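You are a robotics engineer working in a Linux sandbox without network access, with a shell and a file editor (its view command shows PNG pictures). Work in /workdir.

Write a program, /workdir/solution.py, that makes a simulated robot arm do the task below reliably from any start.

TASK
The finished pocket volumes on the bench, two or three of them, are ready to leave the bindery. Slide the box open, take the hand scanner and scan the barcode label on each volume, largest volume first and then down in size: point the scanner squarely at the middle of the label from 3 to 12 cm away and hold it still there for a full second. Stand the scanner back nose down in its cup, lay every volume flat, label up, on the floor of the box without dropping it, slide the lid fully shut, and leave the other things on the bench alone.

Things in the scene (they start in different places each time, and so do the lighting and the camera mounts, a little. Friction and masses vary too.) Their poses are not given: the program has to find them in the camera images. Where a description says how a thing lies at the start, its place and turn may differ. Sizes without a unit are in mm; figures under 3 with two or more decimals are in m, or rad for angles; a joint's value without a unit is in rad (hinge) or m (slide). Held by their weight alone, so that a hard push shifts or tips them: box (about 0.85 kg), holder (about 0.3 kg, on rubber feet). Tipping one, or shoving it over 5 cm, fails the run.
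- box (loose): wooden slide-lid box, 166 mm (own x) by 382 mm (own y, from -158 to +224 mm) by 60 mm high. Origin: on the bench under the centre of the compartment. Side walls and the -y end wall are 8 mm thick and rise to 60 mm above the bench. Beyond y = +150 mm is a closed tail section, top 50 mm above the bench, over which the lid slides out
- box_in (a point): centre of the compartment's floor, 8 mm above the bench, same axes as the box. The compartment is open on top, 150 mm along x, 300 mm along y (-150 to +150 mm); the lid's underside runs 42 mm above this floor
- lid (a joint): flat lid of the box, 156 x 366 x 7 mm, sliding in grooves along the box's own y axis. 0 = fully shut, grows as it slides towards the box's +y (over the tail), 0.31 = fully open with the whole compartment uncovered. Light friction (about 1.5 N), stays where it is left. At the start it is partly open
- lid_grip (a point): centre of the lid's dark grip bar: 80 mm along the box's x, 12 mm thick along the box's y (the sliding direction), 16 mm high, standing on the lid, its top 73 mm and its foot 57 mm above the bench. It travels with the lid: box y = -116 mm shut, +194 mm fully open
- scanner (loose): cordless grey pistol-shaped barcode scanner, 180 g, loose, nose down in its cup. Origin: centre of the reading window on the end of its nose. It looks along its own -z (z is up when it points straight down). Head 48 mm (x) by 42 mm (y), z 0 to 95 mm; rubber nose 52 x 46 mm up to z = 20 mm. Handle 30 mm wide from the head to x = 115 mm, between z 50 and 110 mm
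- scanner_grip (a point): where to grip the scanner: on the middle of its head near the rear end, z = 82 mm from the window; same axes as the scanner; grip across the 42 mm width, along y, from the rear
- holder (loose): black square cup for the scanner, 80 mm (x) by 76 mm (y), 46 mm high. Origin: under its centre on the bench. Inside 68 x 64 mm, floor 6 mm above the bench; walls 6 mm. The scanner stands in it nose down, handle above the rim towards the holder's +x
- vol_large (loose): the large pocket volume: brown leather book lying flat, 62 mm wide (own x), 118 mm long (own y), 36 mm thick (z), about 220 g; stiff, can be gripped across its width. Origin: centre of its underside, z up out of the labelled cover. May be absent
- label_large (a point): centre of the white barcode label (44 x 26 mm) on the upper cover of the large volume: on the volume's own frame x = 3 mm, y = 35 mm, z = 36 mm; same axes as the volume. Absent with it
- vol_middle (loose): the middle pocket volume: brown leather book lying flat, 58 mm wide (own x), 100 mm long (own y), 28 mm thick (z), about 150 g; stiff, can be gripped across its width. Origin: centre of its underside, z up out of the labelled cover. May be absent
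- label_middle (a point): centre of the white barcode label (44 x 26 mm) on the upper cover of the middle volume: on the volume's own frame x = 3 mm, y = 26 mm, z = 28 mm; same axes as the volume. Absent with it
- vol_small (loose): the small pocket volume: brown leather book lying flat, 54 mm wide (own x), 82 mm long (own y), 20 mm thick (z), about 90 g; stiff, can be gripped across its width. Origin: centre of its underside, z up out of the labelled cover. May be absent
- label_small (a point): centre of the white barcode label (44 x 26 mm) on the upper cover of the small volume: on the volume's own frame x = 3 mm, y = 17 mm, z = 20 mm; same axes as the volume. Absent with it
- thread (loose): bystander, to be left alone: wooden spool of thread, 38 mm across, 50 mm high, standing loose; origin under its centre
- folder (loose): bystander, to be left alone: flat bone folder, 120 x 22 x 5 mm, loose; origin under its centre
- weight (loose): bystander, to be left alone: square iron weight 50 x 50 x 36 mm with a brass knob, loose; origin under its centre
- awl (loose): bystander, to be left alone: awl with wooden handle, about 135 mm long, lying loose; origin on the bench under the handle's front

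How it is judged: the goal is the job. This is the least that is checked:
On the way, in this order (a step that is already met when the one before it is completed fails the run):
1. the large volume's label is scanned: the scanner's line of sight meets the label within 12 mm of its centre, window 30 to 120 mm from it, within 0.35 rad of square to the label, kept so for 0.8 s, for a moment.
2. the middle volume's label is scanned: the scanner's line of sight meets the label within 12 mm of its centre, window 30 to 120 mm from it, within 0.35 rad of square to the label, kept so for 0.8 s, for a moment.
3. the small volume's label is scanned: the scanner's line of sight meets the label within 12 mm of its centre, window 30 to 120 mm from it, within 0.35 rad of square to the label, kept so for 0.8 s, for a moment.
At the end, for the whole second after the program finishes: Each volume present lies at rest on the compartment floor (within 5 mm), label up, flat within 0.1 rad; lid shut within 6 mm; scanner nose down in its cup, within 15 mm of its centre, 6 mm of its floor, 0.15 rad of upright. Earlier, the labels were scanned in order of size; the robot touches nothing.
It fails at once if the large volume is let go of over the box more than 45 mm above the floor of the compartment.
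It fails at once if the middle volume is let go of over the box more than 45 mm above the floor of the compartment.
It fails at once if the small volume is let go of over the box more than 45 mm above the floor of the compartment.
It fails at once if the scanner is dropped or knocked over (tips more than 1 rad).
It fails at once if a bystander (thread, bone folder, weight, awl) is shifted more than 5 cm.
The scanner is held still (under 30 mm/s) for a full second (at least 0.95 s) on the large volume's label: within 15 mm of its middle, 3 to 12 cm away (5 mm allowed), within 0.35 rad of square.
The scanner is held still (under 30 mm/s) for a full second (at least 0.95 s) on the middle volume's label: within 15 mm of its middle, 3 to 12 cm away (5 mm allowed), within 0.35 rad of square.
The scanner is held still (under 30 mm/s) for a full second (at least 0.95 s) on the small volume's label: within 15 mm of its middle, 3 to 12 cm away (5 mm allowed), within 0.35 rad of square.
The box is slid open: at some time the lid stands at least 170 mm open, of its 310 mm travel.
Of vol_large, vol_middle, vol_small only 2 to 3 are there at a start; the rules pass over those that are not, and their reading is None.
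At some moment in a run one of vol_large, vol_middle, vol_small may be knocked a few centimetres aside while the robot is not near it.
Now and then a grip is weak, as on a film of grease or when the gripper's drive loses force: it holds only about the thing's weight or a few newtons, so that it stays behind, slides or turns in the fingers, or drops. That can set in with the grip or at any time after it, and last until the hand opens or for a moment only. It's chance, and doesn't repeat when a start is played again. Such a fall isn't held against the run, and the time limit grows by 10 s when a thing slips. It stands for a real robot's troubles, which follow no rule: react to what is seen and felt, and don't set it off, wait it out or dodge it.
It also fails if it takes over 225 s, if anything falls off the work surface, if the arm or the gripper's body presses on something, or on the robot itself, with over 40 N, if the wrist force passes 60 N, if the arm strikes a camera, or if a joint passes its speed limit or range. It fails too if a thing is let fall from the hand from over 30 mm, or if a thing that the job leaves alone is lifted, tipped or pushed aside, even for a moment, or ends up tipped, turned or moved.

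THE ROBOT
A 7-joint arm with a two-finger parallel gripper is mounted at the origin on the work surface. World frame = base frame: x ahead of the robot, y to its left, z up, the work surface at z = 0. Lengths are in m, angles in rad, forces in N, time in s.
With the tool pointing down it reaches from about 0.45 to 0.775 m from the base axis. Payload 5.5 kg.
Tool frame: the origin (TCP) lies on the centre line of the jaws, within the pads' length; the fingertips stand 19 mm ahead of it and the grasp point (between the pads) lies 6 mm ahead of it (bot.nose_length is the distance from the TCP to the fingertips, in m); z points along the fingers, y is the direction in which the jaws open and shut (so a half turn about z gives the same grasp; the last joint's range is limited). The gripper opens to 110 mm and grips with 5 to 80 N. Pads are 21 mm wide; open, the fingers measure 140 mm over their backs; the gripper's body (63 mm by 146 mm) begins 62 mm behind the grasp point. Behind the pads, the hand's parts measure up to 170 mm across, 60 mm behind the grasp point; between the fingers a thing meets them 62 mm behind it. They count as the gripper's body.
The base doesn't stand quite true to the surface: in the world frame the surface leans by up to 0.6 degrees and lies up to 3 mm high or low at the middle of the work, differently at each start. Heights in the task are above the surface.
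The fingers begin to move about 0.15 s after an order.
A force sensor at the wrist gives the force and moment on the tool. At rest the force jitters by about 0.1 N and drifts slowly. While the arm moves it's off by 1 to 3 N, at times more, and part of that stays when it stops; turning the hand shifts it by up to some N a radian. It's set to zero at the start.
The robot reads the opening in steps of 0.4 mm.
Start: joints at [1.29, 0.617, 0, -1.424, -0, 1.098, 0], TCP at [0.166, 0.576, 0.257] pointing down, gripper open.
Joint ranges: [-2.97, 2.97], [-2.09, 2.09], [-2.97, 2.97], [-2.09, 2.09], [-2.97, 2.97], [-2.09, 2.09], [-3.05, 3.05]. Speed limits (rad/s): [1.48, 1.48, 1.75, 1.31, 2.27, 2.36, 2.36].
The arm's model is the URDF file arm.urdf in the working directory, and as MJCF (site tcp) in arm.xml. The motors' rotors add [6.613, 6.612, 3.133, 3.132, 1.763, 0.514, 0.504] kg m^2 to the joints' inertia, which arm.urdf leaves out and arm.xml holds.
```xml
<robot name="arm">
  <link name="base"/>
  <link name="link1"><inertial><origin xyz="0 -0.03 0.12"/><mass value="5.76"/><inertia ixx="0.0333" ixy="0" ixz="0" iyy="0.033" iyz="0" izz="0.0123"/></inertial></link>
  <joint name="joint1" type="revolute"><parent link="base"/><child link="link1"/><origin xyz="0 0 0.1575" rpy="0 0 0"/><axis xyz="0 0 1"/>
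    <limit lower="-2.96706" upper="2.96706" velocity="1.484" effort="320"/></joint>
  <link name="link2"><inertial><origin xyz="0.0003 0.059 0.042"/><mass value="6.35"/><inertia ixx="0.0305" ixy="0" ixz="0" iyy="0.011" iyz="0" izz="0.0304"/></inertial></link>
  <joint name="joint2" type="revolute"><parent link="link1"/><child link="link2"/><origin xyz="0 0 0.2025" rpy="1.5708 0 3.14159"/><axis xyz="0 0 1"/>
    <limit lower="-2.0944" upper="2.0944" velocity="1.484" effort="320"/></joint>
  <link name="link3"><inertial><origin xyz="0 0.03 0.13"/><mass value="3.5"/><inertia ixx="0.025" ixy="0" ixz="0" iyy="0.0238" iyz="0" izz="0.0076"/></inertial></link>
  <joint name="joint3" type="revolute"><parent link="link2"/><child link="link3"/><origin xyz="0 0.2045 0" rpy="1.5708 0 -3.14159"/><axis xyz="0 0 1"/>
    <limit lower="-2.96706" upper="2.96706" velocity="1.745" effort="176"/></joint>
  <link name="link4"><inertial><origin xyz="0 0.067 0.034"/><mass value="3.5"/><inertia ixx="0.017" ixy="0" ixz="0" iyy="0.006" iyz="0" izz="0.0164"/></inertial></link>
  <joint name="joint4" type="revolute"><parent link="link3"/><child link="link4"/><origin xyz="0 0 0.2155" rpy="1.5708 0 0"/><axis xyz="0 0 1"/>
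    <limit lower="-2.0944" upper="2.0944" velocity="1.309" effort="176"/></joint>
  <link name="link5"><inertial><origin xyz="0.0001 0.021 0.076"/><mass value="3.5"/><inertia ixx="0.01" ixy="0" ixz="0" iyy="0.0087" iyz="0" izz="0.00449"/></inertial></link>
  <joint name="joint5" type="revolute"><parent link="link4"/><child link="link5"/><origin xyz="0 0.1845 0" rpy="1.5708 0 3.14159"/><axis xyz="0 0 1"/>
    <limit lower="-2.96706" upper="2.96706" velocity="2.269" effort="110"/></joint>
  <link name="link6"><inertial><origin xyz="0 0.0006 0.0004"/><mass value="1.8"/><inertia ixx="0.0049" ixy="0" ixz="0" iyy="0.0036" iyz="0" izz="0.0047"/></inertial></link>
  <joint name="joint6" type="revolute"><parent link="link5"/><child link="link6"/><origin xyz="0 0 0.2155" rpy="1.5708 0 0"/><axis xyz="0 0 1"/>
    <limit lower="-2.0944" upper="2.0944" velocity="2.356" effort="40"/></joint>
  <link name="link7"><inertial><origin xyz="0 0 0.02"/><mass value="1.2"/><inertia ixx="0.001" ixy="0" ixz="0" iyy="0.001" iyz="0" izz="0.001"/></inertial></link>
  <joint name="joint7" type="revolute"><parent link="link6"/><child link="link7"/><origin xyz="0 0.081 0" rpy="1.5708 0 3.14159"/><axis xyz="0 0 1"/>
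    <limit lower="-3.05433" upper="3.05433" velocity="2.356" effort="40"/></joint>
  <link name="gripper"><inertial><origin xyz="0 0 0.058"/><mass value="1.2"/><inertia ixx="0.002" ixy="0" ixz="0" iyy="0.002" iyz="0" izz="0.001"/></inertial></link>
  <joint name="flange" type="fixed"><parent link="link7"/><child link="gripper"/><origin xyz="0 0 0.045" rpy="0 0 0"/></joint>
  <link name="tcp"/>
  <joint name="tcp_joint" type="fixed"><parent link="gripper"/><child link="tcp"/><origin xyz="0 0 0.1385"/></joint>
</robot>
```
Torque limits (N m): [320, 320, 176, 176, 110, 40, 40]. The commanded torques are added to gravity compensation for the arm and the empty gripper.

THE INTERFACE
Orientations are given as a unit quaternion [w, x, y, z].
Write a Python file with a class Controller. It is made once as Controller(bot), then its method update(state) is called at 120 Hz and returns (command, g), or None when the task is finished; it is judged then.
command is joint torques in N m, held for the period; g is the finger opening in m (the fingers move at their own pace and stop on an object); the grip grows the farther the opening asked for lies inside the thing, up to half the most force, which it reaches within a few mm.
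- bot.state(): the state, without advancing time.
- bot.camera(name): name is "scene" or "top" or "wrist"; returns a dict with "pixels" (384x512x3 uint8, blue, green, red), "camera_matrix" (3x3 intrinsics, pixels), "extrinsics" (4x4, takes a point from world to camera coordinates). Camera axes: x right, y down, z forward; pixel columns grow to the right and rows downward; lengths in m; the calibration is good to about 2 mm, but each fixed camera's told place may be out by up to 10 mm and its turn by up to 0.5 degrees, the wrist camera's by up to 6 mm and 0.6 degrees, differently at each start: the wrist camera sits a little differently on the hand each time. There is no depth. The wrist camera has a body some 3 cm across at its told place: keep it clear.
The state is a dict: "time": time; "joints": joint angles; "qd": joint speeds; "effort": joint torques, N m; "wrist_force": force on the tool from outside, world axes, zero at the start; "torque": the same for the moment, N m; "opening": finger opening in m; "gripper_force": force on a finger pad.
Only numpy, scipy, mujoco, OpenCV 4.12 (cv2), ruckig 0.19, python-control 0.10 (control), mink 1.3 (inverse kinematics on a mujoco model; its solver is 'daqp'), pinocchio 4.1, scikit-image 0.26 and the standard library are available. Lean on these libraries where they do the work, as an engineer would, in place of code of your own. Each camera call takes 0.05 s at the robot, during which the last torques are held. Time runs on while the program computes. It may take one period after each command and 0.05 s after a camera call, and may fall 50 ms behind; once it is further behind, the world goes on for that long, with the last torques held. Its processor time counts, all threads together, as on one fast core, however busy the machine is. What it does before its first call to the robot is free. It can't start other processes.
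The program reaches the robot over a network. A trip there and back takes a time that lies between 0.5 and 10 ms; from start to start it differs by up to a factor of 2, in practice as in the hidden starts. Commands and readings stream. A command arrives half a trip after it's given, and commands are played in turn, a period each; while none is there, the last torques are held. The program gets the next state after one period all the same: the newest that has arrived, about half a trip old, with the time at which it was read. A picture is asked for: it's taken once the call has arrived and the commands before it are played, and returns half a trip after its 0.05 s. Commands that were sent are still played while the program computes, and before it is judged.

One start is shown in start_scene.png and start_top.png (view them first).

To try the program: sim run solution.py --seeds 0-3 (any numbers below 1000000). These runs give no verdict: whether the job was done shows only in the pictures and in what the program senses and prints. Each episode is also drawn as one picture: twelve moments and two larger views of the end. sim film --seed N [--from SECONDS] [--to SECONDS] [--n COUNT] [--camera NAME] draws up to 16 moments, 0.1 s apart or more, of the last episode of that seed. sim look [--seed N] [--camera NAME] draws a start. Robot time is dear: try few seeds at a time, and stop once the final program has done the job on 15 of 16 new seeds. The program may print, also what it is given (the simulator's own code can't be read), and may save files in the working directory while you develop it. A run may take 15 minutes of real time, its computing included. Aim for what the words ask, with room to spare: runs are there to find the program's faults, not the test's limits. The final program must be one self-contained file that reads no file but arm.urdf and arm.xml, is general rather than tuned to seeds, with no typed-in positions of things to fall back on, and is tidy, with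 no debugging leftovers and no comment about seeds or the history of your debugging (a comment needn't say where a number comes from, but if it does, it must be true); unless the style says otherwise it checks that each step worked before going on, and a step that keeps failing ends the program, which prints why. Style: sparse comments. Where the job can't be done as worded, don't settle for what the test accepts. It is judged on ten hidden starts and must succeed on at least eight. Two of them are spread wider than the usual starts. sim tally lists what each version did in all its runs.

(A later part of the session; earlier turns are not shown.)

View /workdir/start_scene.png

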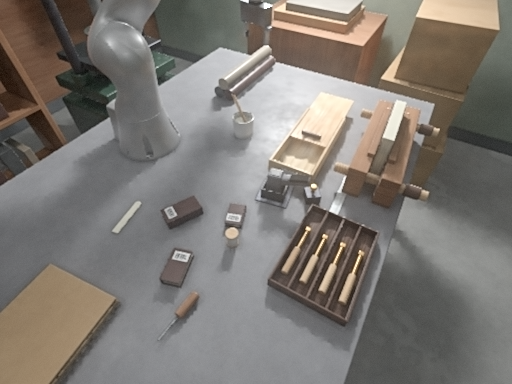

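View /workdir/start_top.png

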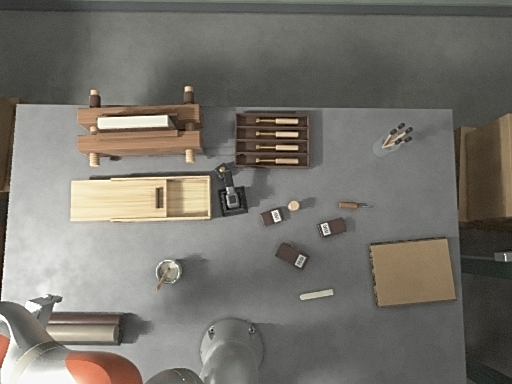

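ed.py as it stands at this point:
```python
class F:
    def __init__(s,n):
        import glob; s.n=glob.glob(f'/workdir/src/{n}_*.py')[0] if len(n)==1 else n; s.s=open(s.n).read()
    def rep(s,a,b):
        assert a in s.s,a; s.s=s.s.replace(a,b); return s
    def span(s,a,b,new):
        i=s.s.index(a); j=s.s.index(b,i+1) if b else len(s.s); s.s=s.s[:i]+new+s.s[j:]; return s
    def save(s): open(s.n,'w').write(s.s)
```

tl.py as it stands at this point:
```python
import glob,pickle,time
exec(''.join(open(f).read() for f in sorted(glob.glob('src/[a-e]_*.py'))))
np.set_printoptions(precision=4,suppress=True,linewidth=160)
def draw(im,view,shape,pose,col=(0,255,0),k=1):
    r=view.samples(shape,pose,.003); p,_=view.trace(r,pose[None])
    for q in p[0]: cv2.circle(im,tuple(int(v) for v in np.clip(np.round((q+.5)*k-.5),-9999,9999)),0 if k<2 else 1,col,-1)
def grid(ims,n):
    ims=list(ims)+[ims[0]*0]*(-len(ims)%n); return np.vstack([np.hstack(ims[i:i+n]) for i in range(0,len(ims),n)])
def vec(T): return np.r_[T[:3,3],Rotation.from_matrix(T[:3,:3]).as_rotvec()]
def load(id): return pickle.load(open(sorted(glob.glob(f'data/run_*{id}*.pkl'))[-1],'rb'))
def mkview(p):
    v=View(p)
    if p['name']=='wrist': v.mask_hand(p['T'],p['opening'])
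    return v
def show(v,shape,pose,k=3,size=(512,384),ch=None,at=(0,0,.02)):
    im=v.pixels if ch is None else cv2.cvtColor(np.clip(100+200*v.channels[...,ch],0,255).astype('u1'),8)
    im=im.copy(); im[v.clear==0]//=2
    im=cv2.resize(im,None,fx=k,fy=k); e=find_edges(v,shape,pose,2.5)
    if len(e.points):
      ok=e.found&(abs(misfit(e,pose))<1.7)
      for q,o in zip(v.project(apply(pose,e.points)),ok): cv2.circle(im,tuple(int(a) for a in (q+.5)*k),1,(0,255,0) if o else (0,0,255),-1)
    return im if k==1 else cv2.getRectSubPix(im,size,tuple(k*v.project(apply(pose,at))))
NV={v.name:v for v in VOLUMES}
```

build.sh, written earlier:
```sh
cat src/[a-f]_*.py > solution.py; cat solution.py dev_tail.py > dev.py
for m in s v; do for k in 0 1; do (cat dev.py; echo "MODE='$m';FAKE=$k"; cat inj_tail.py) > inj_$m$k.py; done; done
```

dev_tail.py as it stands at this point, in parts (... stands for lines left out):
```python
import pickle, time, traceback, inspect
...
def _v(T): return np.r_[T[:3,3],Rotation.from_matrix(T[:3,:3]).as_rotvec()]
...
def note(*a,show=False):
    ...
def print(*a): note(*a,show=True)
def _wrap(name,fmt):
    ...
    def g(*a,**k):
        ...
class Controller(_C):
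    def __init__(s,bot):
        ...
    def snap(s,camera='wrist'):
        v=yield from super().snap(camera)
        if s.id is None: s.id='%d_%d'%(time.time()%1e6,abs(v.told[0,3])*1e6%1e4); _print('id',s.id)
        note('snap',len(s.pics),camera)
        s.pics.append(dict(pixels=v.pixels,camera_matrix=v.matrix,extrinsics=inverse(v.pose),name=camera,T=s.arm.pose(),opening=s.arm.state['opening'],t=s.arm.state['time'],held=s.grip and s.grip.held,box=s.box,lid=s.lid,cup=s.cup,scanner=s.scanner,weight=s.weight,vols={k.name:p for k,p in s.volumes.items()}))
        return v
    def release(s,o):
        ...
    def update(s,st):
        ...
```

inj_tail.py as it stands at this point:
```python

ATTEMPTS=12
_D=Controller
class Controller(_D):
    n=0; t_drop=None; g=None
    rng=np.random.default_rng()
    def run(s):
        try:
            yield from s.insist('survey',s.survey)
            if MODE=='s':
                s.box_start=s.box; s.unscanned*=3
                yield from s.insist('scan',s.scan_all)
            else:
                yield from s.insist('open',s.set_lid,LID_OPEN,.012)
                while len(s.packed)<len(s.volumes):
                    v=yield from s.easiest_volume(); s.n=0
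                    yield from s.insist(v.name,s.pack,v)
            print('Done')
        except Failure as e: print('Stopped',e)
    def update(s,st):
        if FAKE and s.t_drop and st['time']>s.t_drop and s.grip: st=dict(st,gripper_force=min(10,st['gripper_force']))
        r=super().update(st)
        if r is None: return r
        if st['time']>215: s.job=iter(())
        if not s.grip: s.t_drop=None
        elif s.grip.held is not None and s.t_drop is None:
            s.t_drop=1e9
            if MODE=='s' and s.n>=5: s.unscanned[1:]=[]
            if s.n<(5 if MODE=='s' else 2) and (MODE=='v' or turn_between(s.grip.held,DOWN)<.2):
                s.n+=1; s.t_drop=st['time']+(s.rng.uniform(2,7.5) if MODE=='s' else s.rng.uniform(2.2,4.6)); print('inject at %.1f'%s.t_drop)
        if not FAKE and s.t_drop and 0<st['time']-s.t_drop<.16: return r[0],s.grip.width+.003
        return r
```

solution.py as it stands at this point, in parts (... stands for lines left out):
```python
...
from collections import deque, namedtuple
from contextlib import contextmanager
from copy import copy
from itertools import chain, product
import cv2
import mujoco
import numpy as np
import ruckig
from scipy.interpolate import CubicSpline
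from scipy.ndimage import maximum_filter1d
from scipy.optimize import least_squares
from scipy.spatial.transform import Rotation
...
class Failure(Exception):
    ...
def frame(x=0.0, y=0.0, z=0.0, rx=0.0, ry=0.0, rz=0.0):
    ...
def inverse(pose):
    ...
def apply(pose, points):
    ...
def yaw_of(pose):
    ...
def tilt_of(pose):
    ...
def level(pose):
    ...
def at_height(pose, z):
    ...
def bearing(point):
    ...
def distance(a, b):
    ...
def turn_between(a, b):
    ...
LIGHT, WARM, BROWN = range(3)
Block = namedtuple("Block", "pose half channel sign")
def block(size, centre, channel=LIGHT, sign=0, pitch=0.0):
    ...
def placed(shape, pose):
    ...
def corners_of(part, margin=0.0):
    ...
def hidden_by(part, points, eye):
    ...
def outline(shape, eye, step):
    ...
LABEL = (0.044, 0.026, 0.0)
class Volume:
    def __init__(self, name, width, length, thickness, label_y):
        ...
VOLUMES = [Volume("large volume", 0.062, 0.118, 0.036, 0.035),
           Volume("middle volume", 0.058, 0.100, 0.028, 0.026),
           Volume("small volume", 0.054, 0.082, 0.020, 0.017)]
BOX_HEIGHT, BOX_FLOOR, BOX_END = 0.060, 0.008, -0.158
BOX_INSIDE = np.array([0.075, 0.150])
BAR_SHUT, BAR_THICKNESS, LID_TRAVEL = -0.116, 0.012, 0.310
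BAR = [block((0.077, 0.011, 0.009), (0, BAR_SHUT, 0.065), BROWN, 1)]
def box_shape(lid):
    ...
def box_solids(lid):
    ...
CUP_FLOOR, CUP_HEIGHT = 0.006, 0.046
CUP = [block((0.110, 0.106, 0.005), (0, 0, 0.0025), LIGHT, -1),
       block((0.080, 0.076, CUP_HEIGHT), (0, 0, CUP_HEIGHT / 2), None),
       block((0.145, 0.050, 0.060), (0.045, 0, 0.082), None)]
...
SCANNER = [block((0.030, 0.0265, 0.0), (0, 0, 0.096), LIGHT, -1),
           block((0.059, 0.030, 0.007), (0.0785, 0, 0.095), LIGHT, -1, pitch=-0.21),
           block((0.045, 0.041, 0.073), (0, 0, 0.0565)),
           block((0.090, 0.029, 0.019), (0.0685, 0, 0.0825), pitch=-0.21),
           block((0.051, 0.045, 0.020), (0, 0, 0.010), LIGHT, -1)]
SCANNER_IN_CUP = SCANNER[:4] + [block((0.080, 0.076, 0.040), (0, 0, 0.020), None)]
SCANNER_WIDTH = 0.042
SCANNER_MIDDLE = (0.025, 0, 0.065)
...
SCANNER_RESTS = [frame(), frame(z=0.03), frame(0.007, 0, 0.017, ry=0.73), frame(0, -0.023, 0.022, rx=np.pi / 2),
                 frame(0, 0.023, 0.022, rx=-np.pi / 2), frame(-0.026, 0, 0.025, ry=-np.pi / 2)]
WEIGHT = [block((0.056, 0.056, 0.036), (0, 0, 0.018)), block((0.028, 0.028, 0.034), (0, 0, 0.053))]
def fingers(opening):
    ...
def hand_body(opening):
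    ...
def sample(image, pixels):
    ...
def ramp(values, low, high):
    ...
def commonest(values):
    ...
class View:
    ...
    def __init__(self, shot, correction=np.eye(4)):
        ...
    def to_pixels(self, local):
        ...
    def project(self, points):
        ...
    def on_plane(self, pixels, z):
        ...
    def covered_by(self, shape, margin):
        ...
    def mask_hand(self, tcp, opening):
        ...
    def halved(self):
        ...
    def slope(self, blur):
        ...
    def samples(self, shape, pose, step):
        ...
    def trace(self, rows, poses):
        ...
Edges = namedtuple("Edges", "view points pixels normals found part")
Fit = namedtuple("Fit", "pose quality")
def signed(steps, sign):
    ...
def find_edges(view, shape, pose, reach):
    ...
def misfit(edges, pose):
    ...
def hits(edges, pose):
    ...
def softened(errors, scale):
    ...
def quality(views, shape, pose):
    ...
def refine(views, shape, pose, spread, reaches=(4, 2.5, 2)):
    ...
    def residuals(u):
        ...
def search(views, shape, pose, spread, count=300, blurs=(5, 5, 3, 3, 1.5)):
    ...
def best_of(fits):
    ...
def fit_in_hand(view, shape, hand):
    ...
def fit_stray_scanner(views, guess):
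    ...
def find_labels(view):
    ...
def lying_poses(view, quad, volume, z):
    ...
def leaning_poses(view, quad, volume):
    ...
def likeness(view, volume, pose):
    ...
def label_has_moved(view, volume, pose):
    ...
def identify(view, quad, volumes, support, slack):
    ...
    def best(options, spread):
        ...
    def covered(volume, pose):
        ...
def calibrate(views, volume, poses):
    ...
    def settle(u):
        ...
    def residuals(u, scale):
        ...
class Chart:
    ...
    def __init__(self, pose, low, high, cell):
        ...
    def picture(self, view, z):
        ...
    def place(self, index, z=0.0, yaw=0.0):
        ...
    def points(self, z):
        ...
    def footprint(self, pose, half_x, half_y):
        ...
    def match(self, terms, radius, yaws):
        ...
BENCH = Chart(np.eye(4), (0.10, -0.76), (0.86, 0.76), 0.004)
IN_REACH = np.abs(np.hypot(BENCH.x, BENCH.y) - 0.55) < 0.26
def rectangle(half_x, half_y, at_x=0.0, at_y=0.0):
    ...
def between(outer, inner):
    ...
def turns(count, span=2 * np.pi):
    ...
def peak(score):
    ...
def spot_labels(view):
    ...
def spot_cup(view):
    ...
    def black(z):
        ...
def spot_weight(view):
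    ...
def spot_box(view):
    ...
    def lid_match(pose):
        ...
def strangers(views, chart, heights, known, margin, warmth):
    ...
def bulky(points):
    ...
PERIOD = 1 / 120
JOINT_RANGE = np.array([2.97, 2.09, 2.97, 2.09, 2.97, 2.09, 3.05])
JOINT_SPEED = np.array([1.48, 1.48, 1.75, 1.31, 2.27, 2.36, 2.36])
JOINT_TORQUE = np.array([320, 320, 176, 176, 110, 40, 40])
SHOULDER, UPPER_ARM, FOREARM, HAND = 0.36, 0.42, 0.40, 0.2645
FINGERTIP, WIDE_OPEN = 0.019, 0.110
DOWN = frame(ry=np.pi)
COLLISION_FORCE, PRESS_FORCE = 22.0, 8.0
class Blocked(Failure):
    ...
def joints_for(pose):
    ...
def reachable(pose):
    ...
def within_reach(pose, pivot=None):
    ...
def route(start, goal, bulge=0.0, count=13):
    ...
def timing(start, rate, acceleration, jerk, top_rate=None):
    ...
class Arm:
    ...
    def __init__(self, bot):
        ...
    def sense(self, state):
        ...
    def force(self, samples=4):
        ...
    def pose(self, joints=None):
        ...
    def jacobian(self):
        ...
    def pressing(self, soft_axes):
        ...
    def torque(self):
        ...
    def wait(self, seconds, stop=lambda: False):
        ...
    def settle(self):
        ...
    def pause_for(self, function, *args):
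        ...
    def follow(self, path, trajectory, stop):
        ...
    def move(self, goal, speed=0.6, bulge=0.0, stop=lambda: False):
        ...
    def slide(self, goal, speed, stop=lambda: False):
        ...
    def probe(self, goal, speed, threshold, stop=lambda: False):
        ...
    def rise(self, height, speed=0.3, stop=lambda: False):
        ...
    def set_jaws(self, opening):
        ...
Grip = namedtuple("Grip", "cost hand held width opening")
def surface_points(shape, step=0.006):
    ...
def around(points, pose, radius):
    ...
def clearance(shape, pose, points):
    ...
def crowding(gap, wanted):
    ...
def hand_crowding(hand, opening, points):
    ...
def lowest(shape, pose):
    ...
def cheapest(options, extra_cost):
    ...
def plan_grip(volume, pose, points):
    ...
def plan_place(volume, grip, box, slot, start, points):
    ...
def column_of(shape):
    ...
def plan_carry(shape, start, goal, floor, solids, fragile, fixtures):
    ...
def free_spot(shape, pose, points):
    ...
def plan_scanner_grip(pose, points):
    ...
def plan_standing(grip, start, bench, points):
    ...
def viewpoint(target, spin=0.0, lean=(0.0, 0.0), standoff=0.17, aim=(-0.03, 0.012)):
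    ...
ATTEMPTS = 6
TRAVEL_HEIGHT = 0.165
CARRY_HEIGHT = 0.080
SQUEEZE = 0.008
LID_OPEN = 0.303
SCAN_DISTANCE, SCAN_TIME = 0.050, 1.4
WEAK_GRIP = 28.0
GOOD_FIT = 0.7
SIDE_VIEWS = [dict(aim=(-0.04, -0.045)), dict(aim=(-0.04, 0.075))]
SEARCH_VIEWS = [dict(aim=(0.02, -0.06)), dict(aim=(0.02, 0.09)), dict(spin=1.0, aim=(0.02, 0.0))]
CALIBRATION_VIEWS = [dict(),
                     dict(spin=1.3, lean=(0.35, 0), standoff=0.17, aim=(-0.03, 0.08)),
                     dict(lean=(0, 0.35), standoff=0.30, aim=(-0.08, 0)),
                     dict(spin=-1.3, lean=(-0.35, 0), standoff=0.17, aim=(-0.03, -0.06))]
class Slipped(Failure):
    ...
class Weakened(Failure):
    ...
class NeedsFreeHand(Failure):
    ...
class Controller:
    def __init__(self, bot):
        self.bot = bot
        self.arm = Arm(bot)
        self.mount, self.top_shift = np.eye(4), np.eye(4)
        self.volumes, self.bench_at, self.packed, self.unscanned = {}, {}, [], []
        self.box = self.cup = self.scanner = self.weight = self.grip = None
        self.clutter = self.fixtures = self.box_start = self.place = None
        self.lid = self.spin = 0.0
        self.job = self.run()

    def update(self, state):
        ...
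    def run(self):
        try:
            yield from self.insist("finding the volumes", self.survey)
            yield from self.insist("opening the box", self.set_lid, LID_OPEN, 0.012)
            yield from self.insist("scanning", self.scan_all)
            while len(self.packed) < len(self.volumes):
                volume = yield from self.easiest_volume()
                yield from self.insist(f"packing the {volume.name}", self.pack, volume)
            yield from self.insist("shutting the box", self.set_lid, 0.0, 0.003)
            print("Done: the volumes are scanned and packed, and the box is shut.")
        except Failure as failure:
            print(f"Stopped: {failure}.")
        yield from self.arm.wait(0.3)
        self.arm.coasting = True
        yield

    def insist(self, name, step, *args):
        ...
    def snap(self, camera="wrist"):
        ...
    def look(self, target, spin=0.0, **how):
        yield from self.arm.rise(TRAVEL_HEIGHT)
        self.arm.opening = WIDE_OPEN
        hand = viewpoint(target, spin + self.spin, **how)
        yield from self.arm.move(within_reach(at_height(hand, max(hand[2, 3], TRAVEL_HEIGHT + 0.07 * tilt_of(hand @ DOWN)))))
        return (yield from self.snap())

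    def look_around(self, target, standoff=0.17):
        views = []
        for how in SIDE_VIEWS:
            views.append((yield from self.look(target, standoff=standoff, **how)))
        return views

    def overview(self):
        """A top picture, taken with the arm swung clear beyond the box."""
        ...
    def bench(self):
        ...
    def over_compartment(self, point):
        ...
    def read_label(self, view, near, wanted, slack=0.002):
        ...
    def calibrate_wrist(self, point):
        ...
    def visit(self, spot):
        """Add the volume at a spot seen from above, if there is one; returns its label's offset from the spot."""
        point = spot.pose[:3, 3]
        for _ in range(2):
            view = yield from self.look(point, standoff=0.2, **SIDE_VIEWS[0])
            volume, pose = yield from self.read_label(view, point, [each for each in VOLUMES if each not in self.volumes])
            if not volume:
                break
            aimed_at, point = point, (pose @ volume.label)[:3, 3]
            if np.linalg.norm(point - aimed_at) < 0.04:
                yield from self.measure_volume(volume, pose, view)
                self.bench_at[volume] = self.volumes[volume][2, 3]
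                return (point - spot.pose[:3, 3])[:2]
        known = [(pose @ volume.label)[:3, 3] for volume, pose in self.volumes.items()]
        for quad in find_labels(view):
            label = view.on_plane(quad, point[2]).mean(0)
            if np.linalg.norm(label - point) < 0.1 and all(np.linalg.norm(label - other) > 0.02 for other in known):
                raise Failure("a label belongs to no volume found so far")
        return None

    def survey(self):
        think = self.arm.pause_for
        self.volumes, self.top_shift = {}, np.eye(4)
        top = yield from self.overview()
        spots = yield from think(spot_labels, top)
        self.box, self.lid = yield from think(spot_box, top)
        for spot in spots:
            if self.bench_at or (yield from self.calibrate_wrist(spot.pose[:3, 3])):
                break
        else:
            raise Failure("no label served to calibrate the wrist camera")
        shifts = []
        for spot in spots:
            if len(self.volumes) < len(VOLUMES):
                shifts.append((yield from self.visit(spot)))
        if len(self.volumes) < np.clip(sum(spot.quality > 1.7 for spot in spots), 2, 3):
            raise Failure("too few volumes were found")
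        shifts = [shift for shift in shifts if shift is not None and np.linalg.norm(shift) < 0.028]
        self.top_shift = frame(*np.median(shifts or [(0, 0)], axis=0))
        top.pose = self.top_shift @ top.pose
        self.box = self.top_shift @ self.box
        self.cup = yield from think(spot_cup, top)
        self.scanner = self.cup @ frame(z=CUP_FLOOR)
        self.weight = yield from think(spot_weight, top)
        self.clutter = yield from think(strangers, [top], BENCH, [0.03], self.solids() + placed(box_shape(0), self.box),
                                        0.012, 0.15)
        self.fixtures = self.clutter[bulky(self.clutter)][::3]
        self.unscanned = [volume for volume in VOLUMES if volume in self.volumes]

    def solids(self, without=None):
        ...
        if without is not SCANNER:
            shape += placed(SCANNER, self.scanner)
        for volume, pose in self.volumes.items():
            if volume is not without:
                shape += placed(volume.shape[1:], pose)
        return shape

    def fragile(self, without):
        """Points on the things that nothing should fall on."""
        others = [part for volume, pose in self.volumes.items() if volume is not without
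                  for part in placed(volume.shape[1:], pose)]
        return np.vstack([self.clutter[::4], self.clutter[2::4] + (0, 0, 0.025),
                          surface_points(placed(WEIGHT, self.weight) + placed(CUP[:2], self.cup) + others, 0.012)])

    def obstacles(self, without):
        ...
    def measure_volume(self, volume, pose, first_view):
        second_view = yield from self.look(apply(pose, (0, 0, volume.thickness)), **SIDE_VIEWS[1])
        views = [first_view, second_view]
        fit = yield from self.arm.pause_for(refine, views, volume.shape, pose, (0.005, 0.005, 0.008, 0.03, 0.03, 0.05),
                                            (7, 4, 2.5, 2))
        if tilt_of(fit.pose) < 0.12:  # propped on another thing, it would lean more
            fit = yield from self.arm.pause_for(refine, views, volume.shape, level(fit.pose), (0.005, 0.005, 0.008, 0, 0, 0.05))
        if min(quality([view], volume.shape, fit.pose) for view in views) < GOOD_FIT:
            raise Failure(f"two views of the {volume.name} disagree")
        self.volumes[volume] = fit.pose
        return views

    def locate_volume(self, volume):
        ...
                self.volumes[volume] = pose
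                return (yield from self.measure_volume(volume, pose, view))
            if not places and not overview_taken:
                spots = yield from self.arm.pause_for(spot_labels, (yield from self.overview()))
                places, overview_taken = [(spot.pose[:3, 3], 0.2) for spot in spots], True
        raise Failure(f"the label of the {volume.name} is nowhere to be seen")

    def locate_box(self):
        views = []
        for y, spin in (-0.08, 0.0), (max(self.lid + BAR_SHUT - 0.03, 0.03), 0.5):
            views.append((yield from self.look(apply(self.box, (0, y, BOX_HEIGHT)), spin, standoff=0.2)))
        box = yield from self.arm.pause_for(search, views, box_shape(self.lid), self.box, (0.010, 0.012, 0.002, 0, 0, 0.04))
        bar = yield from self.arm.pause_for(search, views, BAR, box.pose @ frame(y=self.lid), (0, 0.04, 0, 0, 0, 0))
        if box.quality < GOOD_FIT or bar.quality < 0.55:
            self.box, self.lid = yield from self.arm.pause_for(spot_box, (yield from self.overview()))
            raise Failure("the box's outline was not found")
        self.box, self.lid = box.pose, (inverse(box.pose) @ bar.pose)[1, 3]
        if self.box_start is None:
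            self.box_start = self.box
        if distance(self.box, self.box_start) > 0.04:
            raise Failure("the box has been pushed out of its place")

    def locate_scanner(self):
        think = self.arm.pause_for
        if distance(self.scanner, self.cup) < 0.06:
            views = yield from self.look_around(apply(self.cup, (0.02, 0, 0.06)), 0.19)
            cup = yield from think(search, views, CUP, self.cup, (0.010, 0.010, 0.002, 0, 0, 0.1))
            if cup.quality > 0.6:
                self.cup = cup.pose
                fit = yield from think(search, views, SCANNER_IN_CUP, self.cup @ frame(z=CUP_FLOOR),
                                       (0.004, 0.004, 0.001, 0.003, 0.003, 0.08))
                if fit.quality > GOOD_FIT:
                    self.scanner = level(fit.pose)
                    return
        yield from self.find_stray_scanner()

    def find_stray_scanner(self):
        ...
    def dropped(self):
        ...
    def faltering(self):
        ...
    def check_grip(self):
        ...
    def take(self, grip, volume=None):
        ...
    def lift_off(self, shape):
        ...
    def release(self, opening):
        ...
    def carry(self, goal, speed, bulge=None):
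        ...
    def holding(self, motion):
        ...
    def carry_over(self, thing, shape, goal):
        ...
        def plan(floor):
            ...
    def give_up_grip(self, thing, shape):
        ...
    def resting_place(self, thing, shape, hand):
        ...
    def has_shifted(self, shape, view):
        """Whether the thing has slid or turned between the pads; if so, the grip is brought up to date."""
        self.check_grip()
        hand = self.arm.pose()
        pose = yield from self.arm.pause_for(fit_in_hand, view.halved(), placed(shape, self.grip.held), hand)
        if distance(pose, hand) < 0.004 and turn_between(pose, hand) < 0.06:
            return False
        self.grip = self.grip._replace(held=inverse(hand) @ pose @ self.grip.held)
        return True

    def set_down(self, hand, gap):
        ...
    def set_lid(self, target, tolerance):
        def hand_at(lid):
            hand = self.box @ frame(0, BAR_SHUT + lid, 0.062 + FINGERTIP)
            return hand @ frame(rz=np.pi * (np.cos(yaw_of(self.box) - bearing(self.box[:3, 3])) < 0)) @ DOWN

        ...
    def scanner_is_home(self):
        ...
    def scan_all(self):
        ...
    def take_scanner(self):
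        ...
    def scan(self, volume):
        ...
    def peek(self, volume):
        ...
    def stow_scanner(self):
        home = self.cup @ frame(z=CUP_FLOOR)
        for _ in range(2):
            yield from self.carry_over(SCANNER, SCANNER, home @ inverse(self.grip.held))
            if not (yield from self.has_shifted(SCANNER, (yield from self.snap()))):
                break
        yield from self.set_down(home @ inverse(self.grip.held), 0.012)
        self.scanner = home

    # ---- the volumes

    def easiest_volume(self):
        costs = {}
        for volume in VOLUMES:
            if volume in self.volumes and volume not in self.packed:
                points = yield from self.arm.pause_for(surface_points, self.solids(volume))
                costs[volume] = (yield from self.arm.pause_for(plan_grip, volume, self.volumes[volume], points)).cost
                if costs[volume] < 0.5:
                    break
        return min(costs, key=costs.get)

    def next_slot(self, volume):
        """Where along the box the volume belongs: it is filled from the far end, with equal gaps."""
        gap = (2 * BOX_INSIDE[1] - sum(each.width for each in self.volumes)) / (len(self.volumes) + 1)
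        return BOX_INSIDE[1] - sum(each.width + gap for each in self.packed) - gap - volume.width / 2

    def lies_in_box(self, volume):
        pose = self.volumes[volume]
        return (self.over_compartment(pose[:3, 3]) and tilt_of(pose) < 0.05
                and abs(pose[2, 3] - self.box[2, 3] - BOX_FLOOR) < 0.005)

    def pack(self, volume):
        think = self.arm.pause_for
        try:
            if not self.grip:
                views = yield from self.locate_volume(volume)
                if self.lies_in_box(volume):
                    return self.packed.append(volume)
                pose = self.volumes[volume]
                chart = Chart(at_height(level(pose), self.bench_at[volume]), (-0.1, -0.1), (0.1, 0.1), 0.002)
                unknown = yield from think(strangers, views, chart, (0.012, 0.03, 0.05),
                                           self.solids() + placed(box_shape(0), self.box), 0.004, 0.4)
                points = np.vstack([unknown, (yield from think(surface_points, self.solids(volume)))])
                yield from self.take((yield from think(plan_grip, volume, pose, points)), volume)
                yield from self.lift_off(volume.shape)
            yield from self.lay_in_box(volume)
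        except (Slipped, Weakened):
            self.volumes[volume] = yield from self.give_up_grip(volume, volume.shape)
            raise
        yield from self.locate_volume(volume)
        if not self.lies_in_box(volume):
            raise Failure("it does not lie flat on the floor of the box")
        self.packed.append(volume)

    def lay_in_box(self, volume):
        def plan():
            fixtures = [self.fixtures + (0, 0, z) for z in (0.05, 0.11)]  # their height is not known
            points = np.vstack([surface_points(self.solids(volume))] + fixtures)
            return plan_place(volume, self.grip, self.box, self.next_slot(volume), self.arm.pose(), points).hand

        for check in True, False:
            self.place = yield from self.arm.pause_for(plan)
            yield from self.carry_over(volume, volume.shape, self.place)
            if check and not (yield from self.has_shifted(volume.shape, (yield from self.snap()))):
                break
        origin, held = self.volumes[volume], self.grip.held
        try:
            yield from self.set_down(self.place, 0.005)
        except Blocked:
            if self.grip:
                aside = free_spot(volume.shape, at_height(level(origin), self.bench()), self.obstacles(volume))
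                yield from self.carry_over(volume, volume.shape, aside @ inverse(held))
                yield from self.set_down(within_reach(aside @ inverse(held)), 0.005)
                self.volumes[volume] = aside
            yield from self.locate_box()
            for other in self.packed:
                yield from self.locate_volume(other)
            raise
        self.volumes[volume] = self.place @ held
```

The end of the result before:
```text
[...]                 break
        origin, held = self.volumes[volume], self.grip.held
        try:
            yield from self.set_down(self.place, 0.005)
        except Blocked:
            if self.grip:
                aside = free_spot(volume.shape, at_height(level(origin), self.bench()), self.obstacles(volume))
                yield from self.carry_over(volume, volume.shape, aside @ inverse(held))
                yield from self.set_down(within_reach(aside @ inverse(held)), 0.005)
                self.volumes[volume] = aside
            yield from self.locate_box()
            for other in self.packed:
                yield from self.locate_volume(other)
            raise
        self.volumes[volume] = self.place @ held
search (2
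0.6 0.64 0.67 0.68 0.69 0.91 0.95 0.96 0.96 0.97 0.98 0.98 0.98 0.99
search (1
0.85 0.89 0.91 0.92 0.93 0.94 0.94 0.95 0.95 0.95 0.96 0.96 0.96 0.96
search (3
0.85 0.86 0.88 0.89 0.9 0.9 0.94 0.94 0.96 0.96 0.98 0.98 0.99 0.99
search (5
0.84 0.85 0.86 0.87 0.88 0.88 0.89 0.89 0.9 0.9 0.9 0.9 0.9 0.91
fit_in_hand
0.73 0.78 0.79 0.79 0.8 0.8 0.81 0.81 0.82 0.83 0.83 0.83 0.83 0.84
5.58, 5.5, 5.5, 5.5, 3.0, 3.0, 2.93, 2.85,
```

```bash
cd /workdir; python - <<'EOF'
from ed import F
f=F('f')
f.rep('''                volume = yield from self.easiest_volume()
                yield from self.insist(f"packing the {volume.name}", self.pack, volume)
''','''                yield from self.insist("packing a volume", self.pack_next)
''')
f.rep("self.box_start = self.place = None","self.box_start = self.place = self.in_hand = None")
f.span("    def easiest_volume(","    def next_slot",'''    def easiest_volume(self):
        def effort(volume):
            try:
                return plan_grip(volume, self.volumes[volume], surface_points(self.solids(volume))).cost
            except Failure:
                return np.inf

        costs = {}
        for volume in VOLUMES:
            if volume in self.volumes and volume not in self.packed:
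                if self.over_compartment(self.volumes[volume][:3, 3]):
                    return volume
                costs[volume] = max((yield from self.arm.pause_for(effort, volume)), 0.5)
        return min(costs, key=costs.get)

''')
f.span("    def pack(self","    def lay_in_box",'''    def pack_next(self):
        if not self.grip:
            self.in_hand = yield from self.easiest_volume()
        volume = self.in_hand
        try:
            if not self.grip:
                views = yield from self.locate_volume(volume)
                if not self.lies_in_box(volume):
                    yield from self.take_volume(volume, views)
            if self.grip:
                yield from self.lay_in_box(volume)
                yield from self.locate_volume(volume)
        except (Slipped, Weakened):
            self.volumes[volume] = yield from self.give_up_grip(volume, volume.shape)
            raise
        if not self.lies_in_box(volume):
            raise Failure(f"the {volume.name} does not lie flat on the floor of the box")
        self.packed.append(volume)

    def take_volume(self, volume, views):
        def plan():
            pose = self.volumes[volume]
            chart = Chart(at_height(level(pose), self.bench()), (-0.1, -0.1), (0.1, 0.1), 0.002)
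            unknown = strangers(views, chart, (0.012, 0.03, 0.05), self.known(), 0.004, 0.4)
            return plan_grip(volume, pose, np.vstack([unknown, surface_points(self.solids(volume))]))

        yield from self.take((yield from self.arm.pause_for(plan)), volume)
        yield from self.lift_off(volume.shape)

''')
f.s=f.s.replace("self.in_hand","self.packing")
f.span("        self.clutter = yield from think(strangers","        self.fixtures = self.clutter","        self.clutter = yield from think(strangers, [top], BENCH, [0.03], self.known(), 0.012, 0.15)\n")
f.rep("    def fragile(",'''    def known(self):
        return self.solids() + placed(box_shape(0), self.box)

    def fragile(''')
f.rep('''        for _ in range(2):
            view = yield from self.look(point, standoff=0.2, **SIDE_VIEWS[0])
            volume, pose = yield from self.read_label(view, point, [each for each in VOLUMES if each not in self.volumes])
            if not volume:
                break
''','''        wanted = [volume for volume in VOLUMES if volume not in self.volumes]
        for spin in 0.0, 0.8, -0.8:
            view = yield from self.look(point, spin, standoff=0.2, **SIDE_VIEWS[0])
            volume, pose = yield from self.read_label(view, point, wanted)
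            if not volume:
                if spin or spot.quality < 1.4:
                    break
                continue
''')
f.rep('''        yield from self.arm.move(within_reach(at_height(hand, max(hand[2, 3], TRAVEL_HEIGHT + 0.07 * tilt_of(hand @ DOWN)))))
''','''        height = max(hand[2, 3], TRAVEL_HEIGHT + 0.07 * tilt_of(hand @ DOWN))
        yield from self.arm.move(within_reach(at_height(hand, height)))
''')
f.rep("def look_around(self, target, standoff=0.17):\n        views = []\n        for how in SIDE_VIEWS:","def look_around(self, target, ways, standoff):\n        views = []\n        for how in ways:").rep("(0.02, 0, 0.06)), 0.19)","(0.02, 0, 0.06)), SIDE_VIEWS, 0.19)")
f.span("        views = []\n        for how in SEARCH_VIEWS","        fits = []","        views = yield from self.look_around((*apply(self.scanner, SCANNER_MIDDLE)[:2], 0.04), SEARCH_VIEWS, 0.27)\n")
f.span("        fit = yield from self.arm.pause_for(refine, views","        if min(quality",'''        think = self.arm.pause_for
        fit = yield from think(refine, views, volume.shape, pose, (0.005, 0.005, 0.008, 0.03, 0.03, 0.05), (7, 4, 2.5, 2))
        if tilt_of(fit.pose) < 0.12:  # propped on another thing, it would lean more
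            fit = yield from think(refine, views, volume.shape, level(fit.pose), (0.005, 0.005, 0.008, 0, 0, 0.05))
''')
f.rep("    def locate_box(self):\n","    def locate_box(self):\n        think = self.arm.pause_for\n").rep("self.arm.pause_for(search,","think(search,").rep("self.arm.pause_for(spot_box,","think(spot_box,")
f.rep("turn_between(pose, hand) < 0.06","turn_between(pose, hand) < 0.045")
f.rep('''            hand = self.box @ frame(0, BAR_SHUT + lid, 0.062 + FINGERTIP)
            return hand @ frame(rz=np.pi * (np.cos(yaw_of(self.box) - bearing(self.box[:3, 3])) < 0)) @ DOWN
''','''            faces_base = np.cos(yaw_of(self.box) - bearing(self.box[:3, 3])) < 0
            return self.box @ frame(0, BAR_SHUT + lid, 0.062 + FINGERTIP, rz=np.pi * faces_base) @ DOWN
''')
f.save()
F('dev_tail.py').rep("weight=s.weight,","").save()
F('inj_tail.py').rep("v=yield from s.easiest_volume(); s.n=0","s.n=0").rep("v.name,s.pack,v","'pack',s.pack_next").save()
EOF
sh build.sh; wc -l solution.py; awk 'length>125{print FILENAME": "FNR}' solution.py; python -m pyflakes solution.py 2>&1 | head; sim run solution.py --seeds 1000-1003
```

```text
1677 solution.py
solution.py: 390
solution.py: 1039
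solution.py:16:1: 'scipy.ndimage.maximum_filter1d' imported but unused
seed 1000: ran (158.73 s, 1.23 s of it while the program computed)
  peaks (forces smoothed over 0.04 s; joint_speed as a share of its limit): {'wrist_N': 14.22, 'joint_speed': 0.7}
  printed:
    Retrying packing a volume: the grip went weak.
    Done: the volumes are scanned and packed, and the box is shut.
seed 1001: ran (114.82 s, 1.36 s of it while the program computed)
  peaks (forces smoothed over 0.04 s; joint_speed as a share of its limit): {'wrist_N': 10.0, 'joint_speed': 0.7}
  printed:
    Done: the volumes are scanned and packed, and the box is shut.
seed 1002: ran (144.36 s, 2.4 s of it while the program computed)
  peaks (forces smoothed over 0.04 s; joint_speed as a share of its limit): {'wrist_N': 14.09, 'joint_speed': 0.7}
  printed:
    Done: the volumes are scanned and packed, and the box is shut.
seed 1003: ran (129.81 s, 0.92 s of it while the program computed)
  peaks (forces smoothed over 0.04 s; joint_speed as a share of its limit): {'wrist_N': 10.14, 'joint_speed': 0.7}
  printed:
    Done: the volumes are scanned and packed, and the box is shut.
seed 1000 drawn, picture: /workdir/pics/film_29_1000.png
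seed 1001 drawn, picture: /workdir/pics/film_29_1001.png
seed 1002 drawn, picture: /workdir/pics/film_29_1002.png
seed 1003 drawn, picture: /workdir/pics/film_29_1003.png
4 run
```

```bash
cd /workdir; wc -l src/*; grep -E '^\s*def ' solution.py | sed 's/(.*//' | sort | uniq -d; for c in top scene; do f=$(sim film --seed 1000 --n 2 --camera $c | awk '{print $2}'); python -c "import cv2;print(cv2.imread('$f').shape)"; done; f=$(sim film --seed 1002 --from 44 --to 70 --n 16 | awk '{print $2}'); cp $f z2.png
cat > cmp.py <<'EOF'
import sys,subprocess,cv2,numpy as np,os
rows=[]
for s in sys.argv[1:]:
    r=[]
    for c,(y0,y1,x0,x1) in [('top',(.33,.80,.17,.82)),('scene',(.25,1,.1,.8))]:
        f=subprocess.check_output(f'sim film --seed {s} --n 2 --camera {c}',shell=True,text=True).split()[-1]; im=cv2.imread(f); os.remove(f)
        h=im.shape[0]; w=h*4//3; a,b=[im[int(y0*h):int(y1*h),k*w+int(x0*w):k*w+int(x1*w)] for k in (0,1)]
        g=lambda x:cv2.cvtColor(x,6); d=cv2.merge([g(b),g(b),g(a)])
        r+=[cv2.resize(x,(int(260*x.shape[1]/x.shape[0]),260),interpolation=2) for x in ([a,d] if c=='top' else [b,d])]
    r=np.hstack(r); cv2.putText(r,s,(5,250),0,.7,(0,255,255),2); rows.append(r)
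cv2.imwrite('z.png',np.vstack(rows))
EOF
python cmp.py 1000 1001 1002 1003
```

View /workdir/z.png

View /workdir/z2.png

```text
   72 src/a_head.py
  117 src/b_models.py
  466 src/c_vision.py
  238 src/d_arm.py
  169 src/e_plan.py
  615 src/f_job.py
 1677 total
        def plan
    def __init__
    def residuals
    def settle
(450, 1200, 3)
(450, 1200, 3)
```

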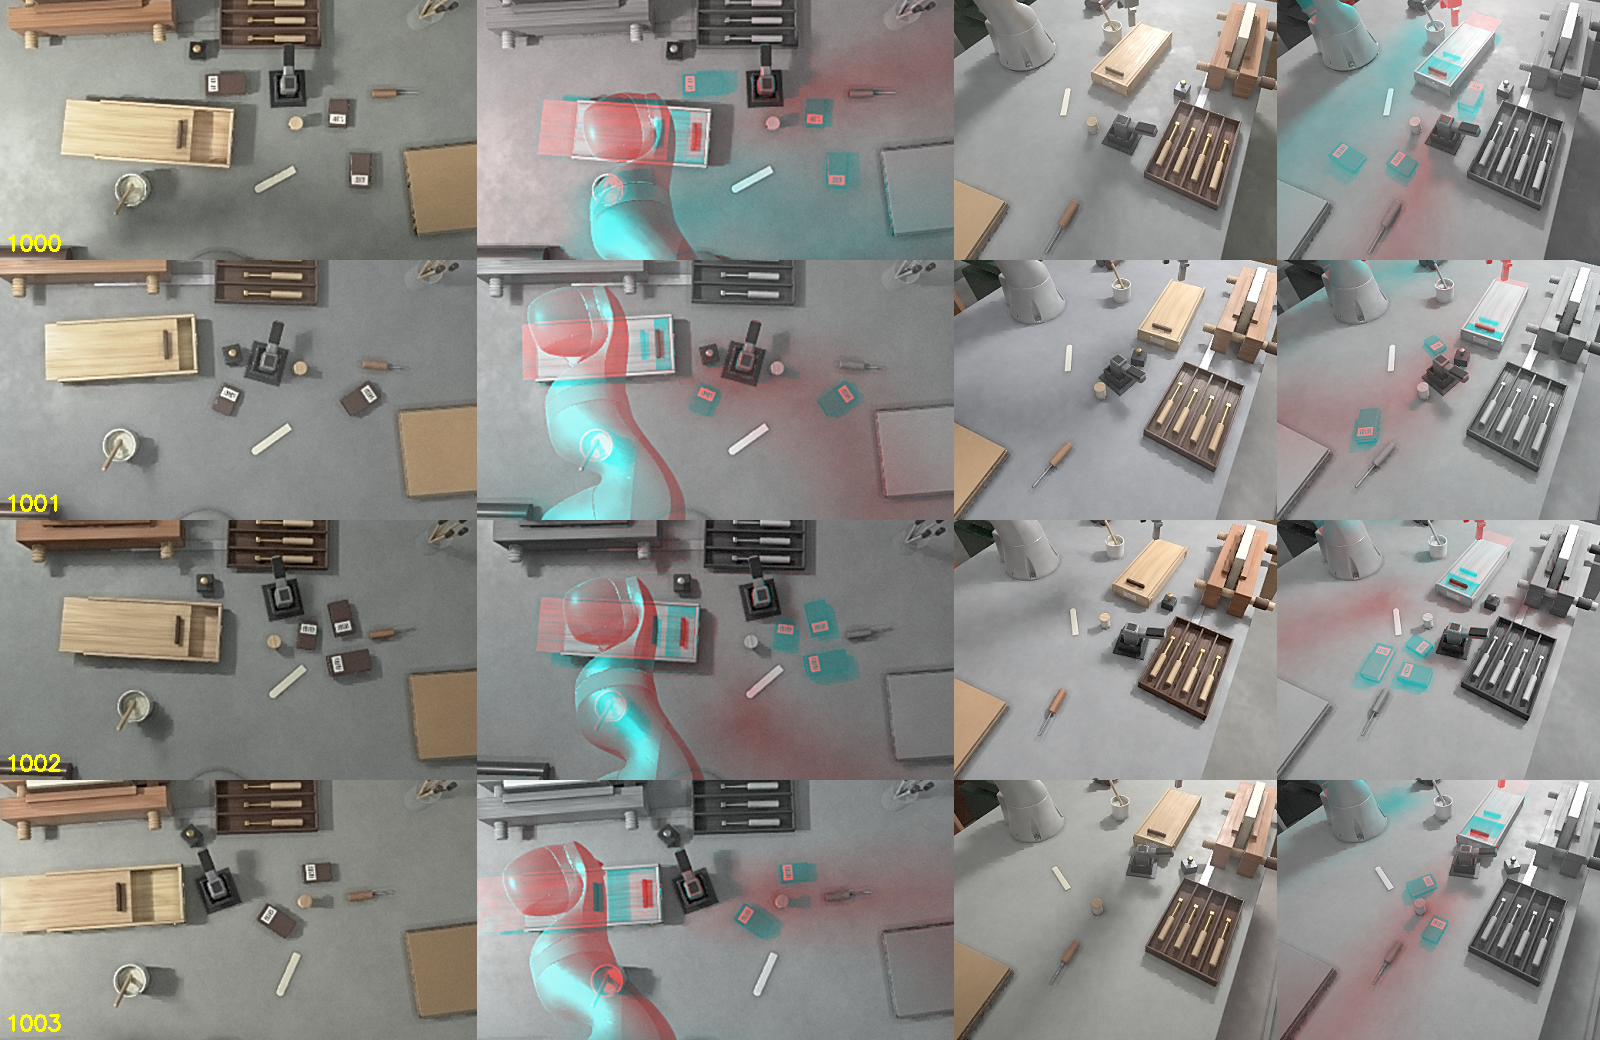

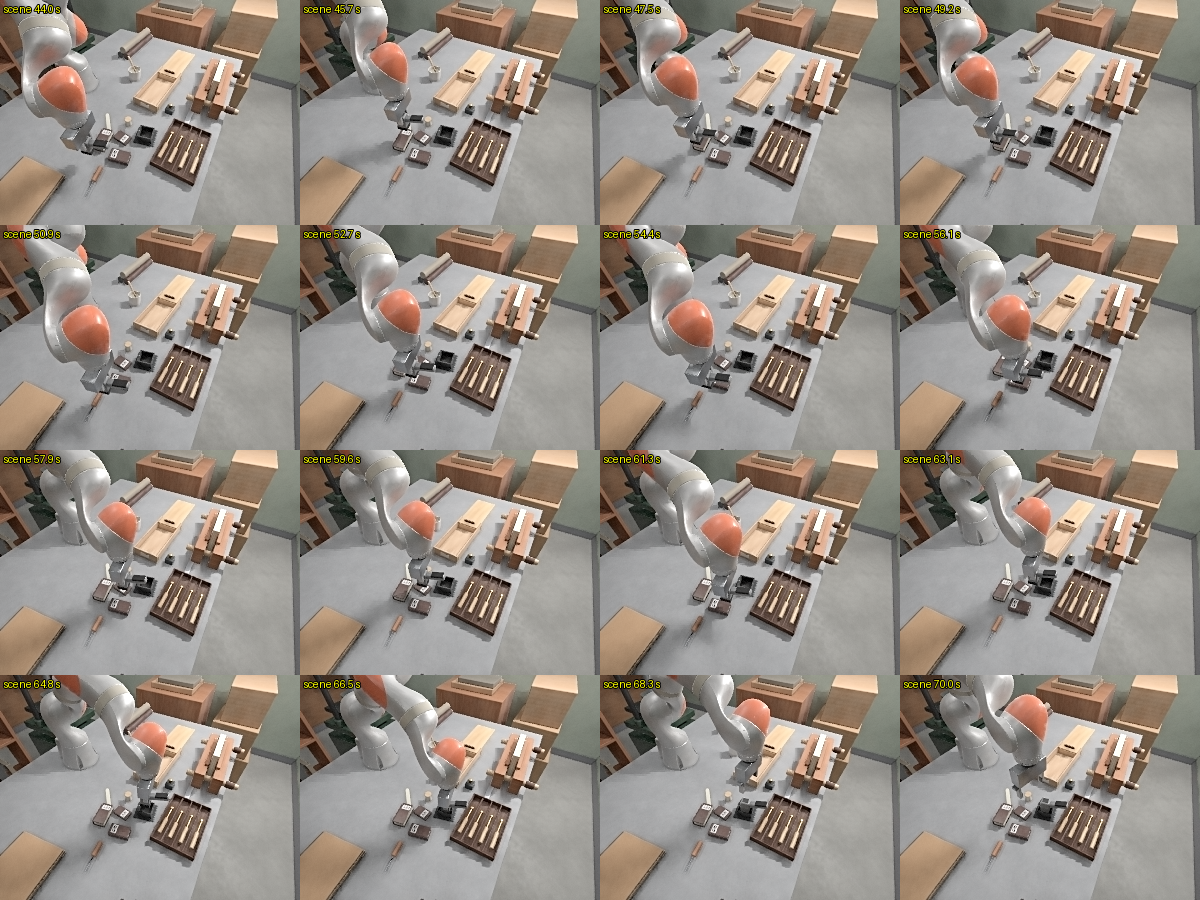

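```bash
cd /workdir; f=$(sim film --seed 1002 --from 43.5 --to 58.5 --n 16 --camera wrist| awk '{print $2}'); cp $f z2.png
cat > holds.py <<'EOF'
from tl import *
import sys
for id in sys.argv[1:]:
    L,P,_=load(id); H=[p for p in P if p['held'] is not None and p['opening']<.045]; sp=np.r_[0,np.linalg.norm(np.diff(L[:,1:4],axis=0),axis=1)/np.diff(L[:,0])]
    still=(sp<.01)&(abs(L[:,10]-.042)<.002); e=np.flatnonzero(np.diff(still.astype(int)))
    for a,b in zip(e[::2],e[1::2]):
        if L[b,0]-L[a,0]<.8: continue
        p=[h for h in H if h['t']>L[b,0]][:1] or H[-1:]; p=p[0]; w=L[(a+b)//2,1:4]+((p['T']@p['held'])-p['T'])[:3,3]
        n,d=min(((n,w-(T@NV[n].label)[:3,3]) for n,T in p['vols'].items()),key=lambda x:np.hypot(*x[1][:2]))
        if np.hypot(*d[:2])<.03: print(id,'%.1f for %.2f s'%(L[a,0],L[b,0]-L[a,0]),n,(d*1e3).round(1))
EOF
python holds.py 2652 _593 _1002 6064
```

View /workdir/z2.png

```text
2652 46.7 for 1.62 s large volume [-0.1  0.  50. ]
2652 52.2 for 1.62 s middle volume [-0.   0.1 50. ]
2652 58.4 for 1.64 s small volume [ 0.1 -0.1 50. ]
_593 46.8 for 1.62 s large volume [-0.1  0.1 50. ]
_593 54.1 for 1.64 s middle volume [-0.2  0.1 50.1]
_593 60.2 for 1.63 s small volume [ 0. -0. 50.]
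_1002 46.0 for 1.62 s large volume [-0.2 -0.4 50. ]
_1002 52.1 for 1.63 s middle volume [-0.  -0.2 50. ]
_1002 58.2 for 1.64 s small volume [ 0.  0. 50.]
6064 53.2 for 1.62 s large volume [-0.2  0.1 50. ]
6064 60.9 for 1.63 s middle volume [-0.  -0.1 50. ]
6064 70.3 for 1.64 s small volume [ 0.   0.1 50. ]
```

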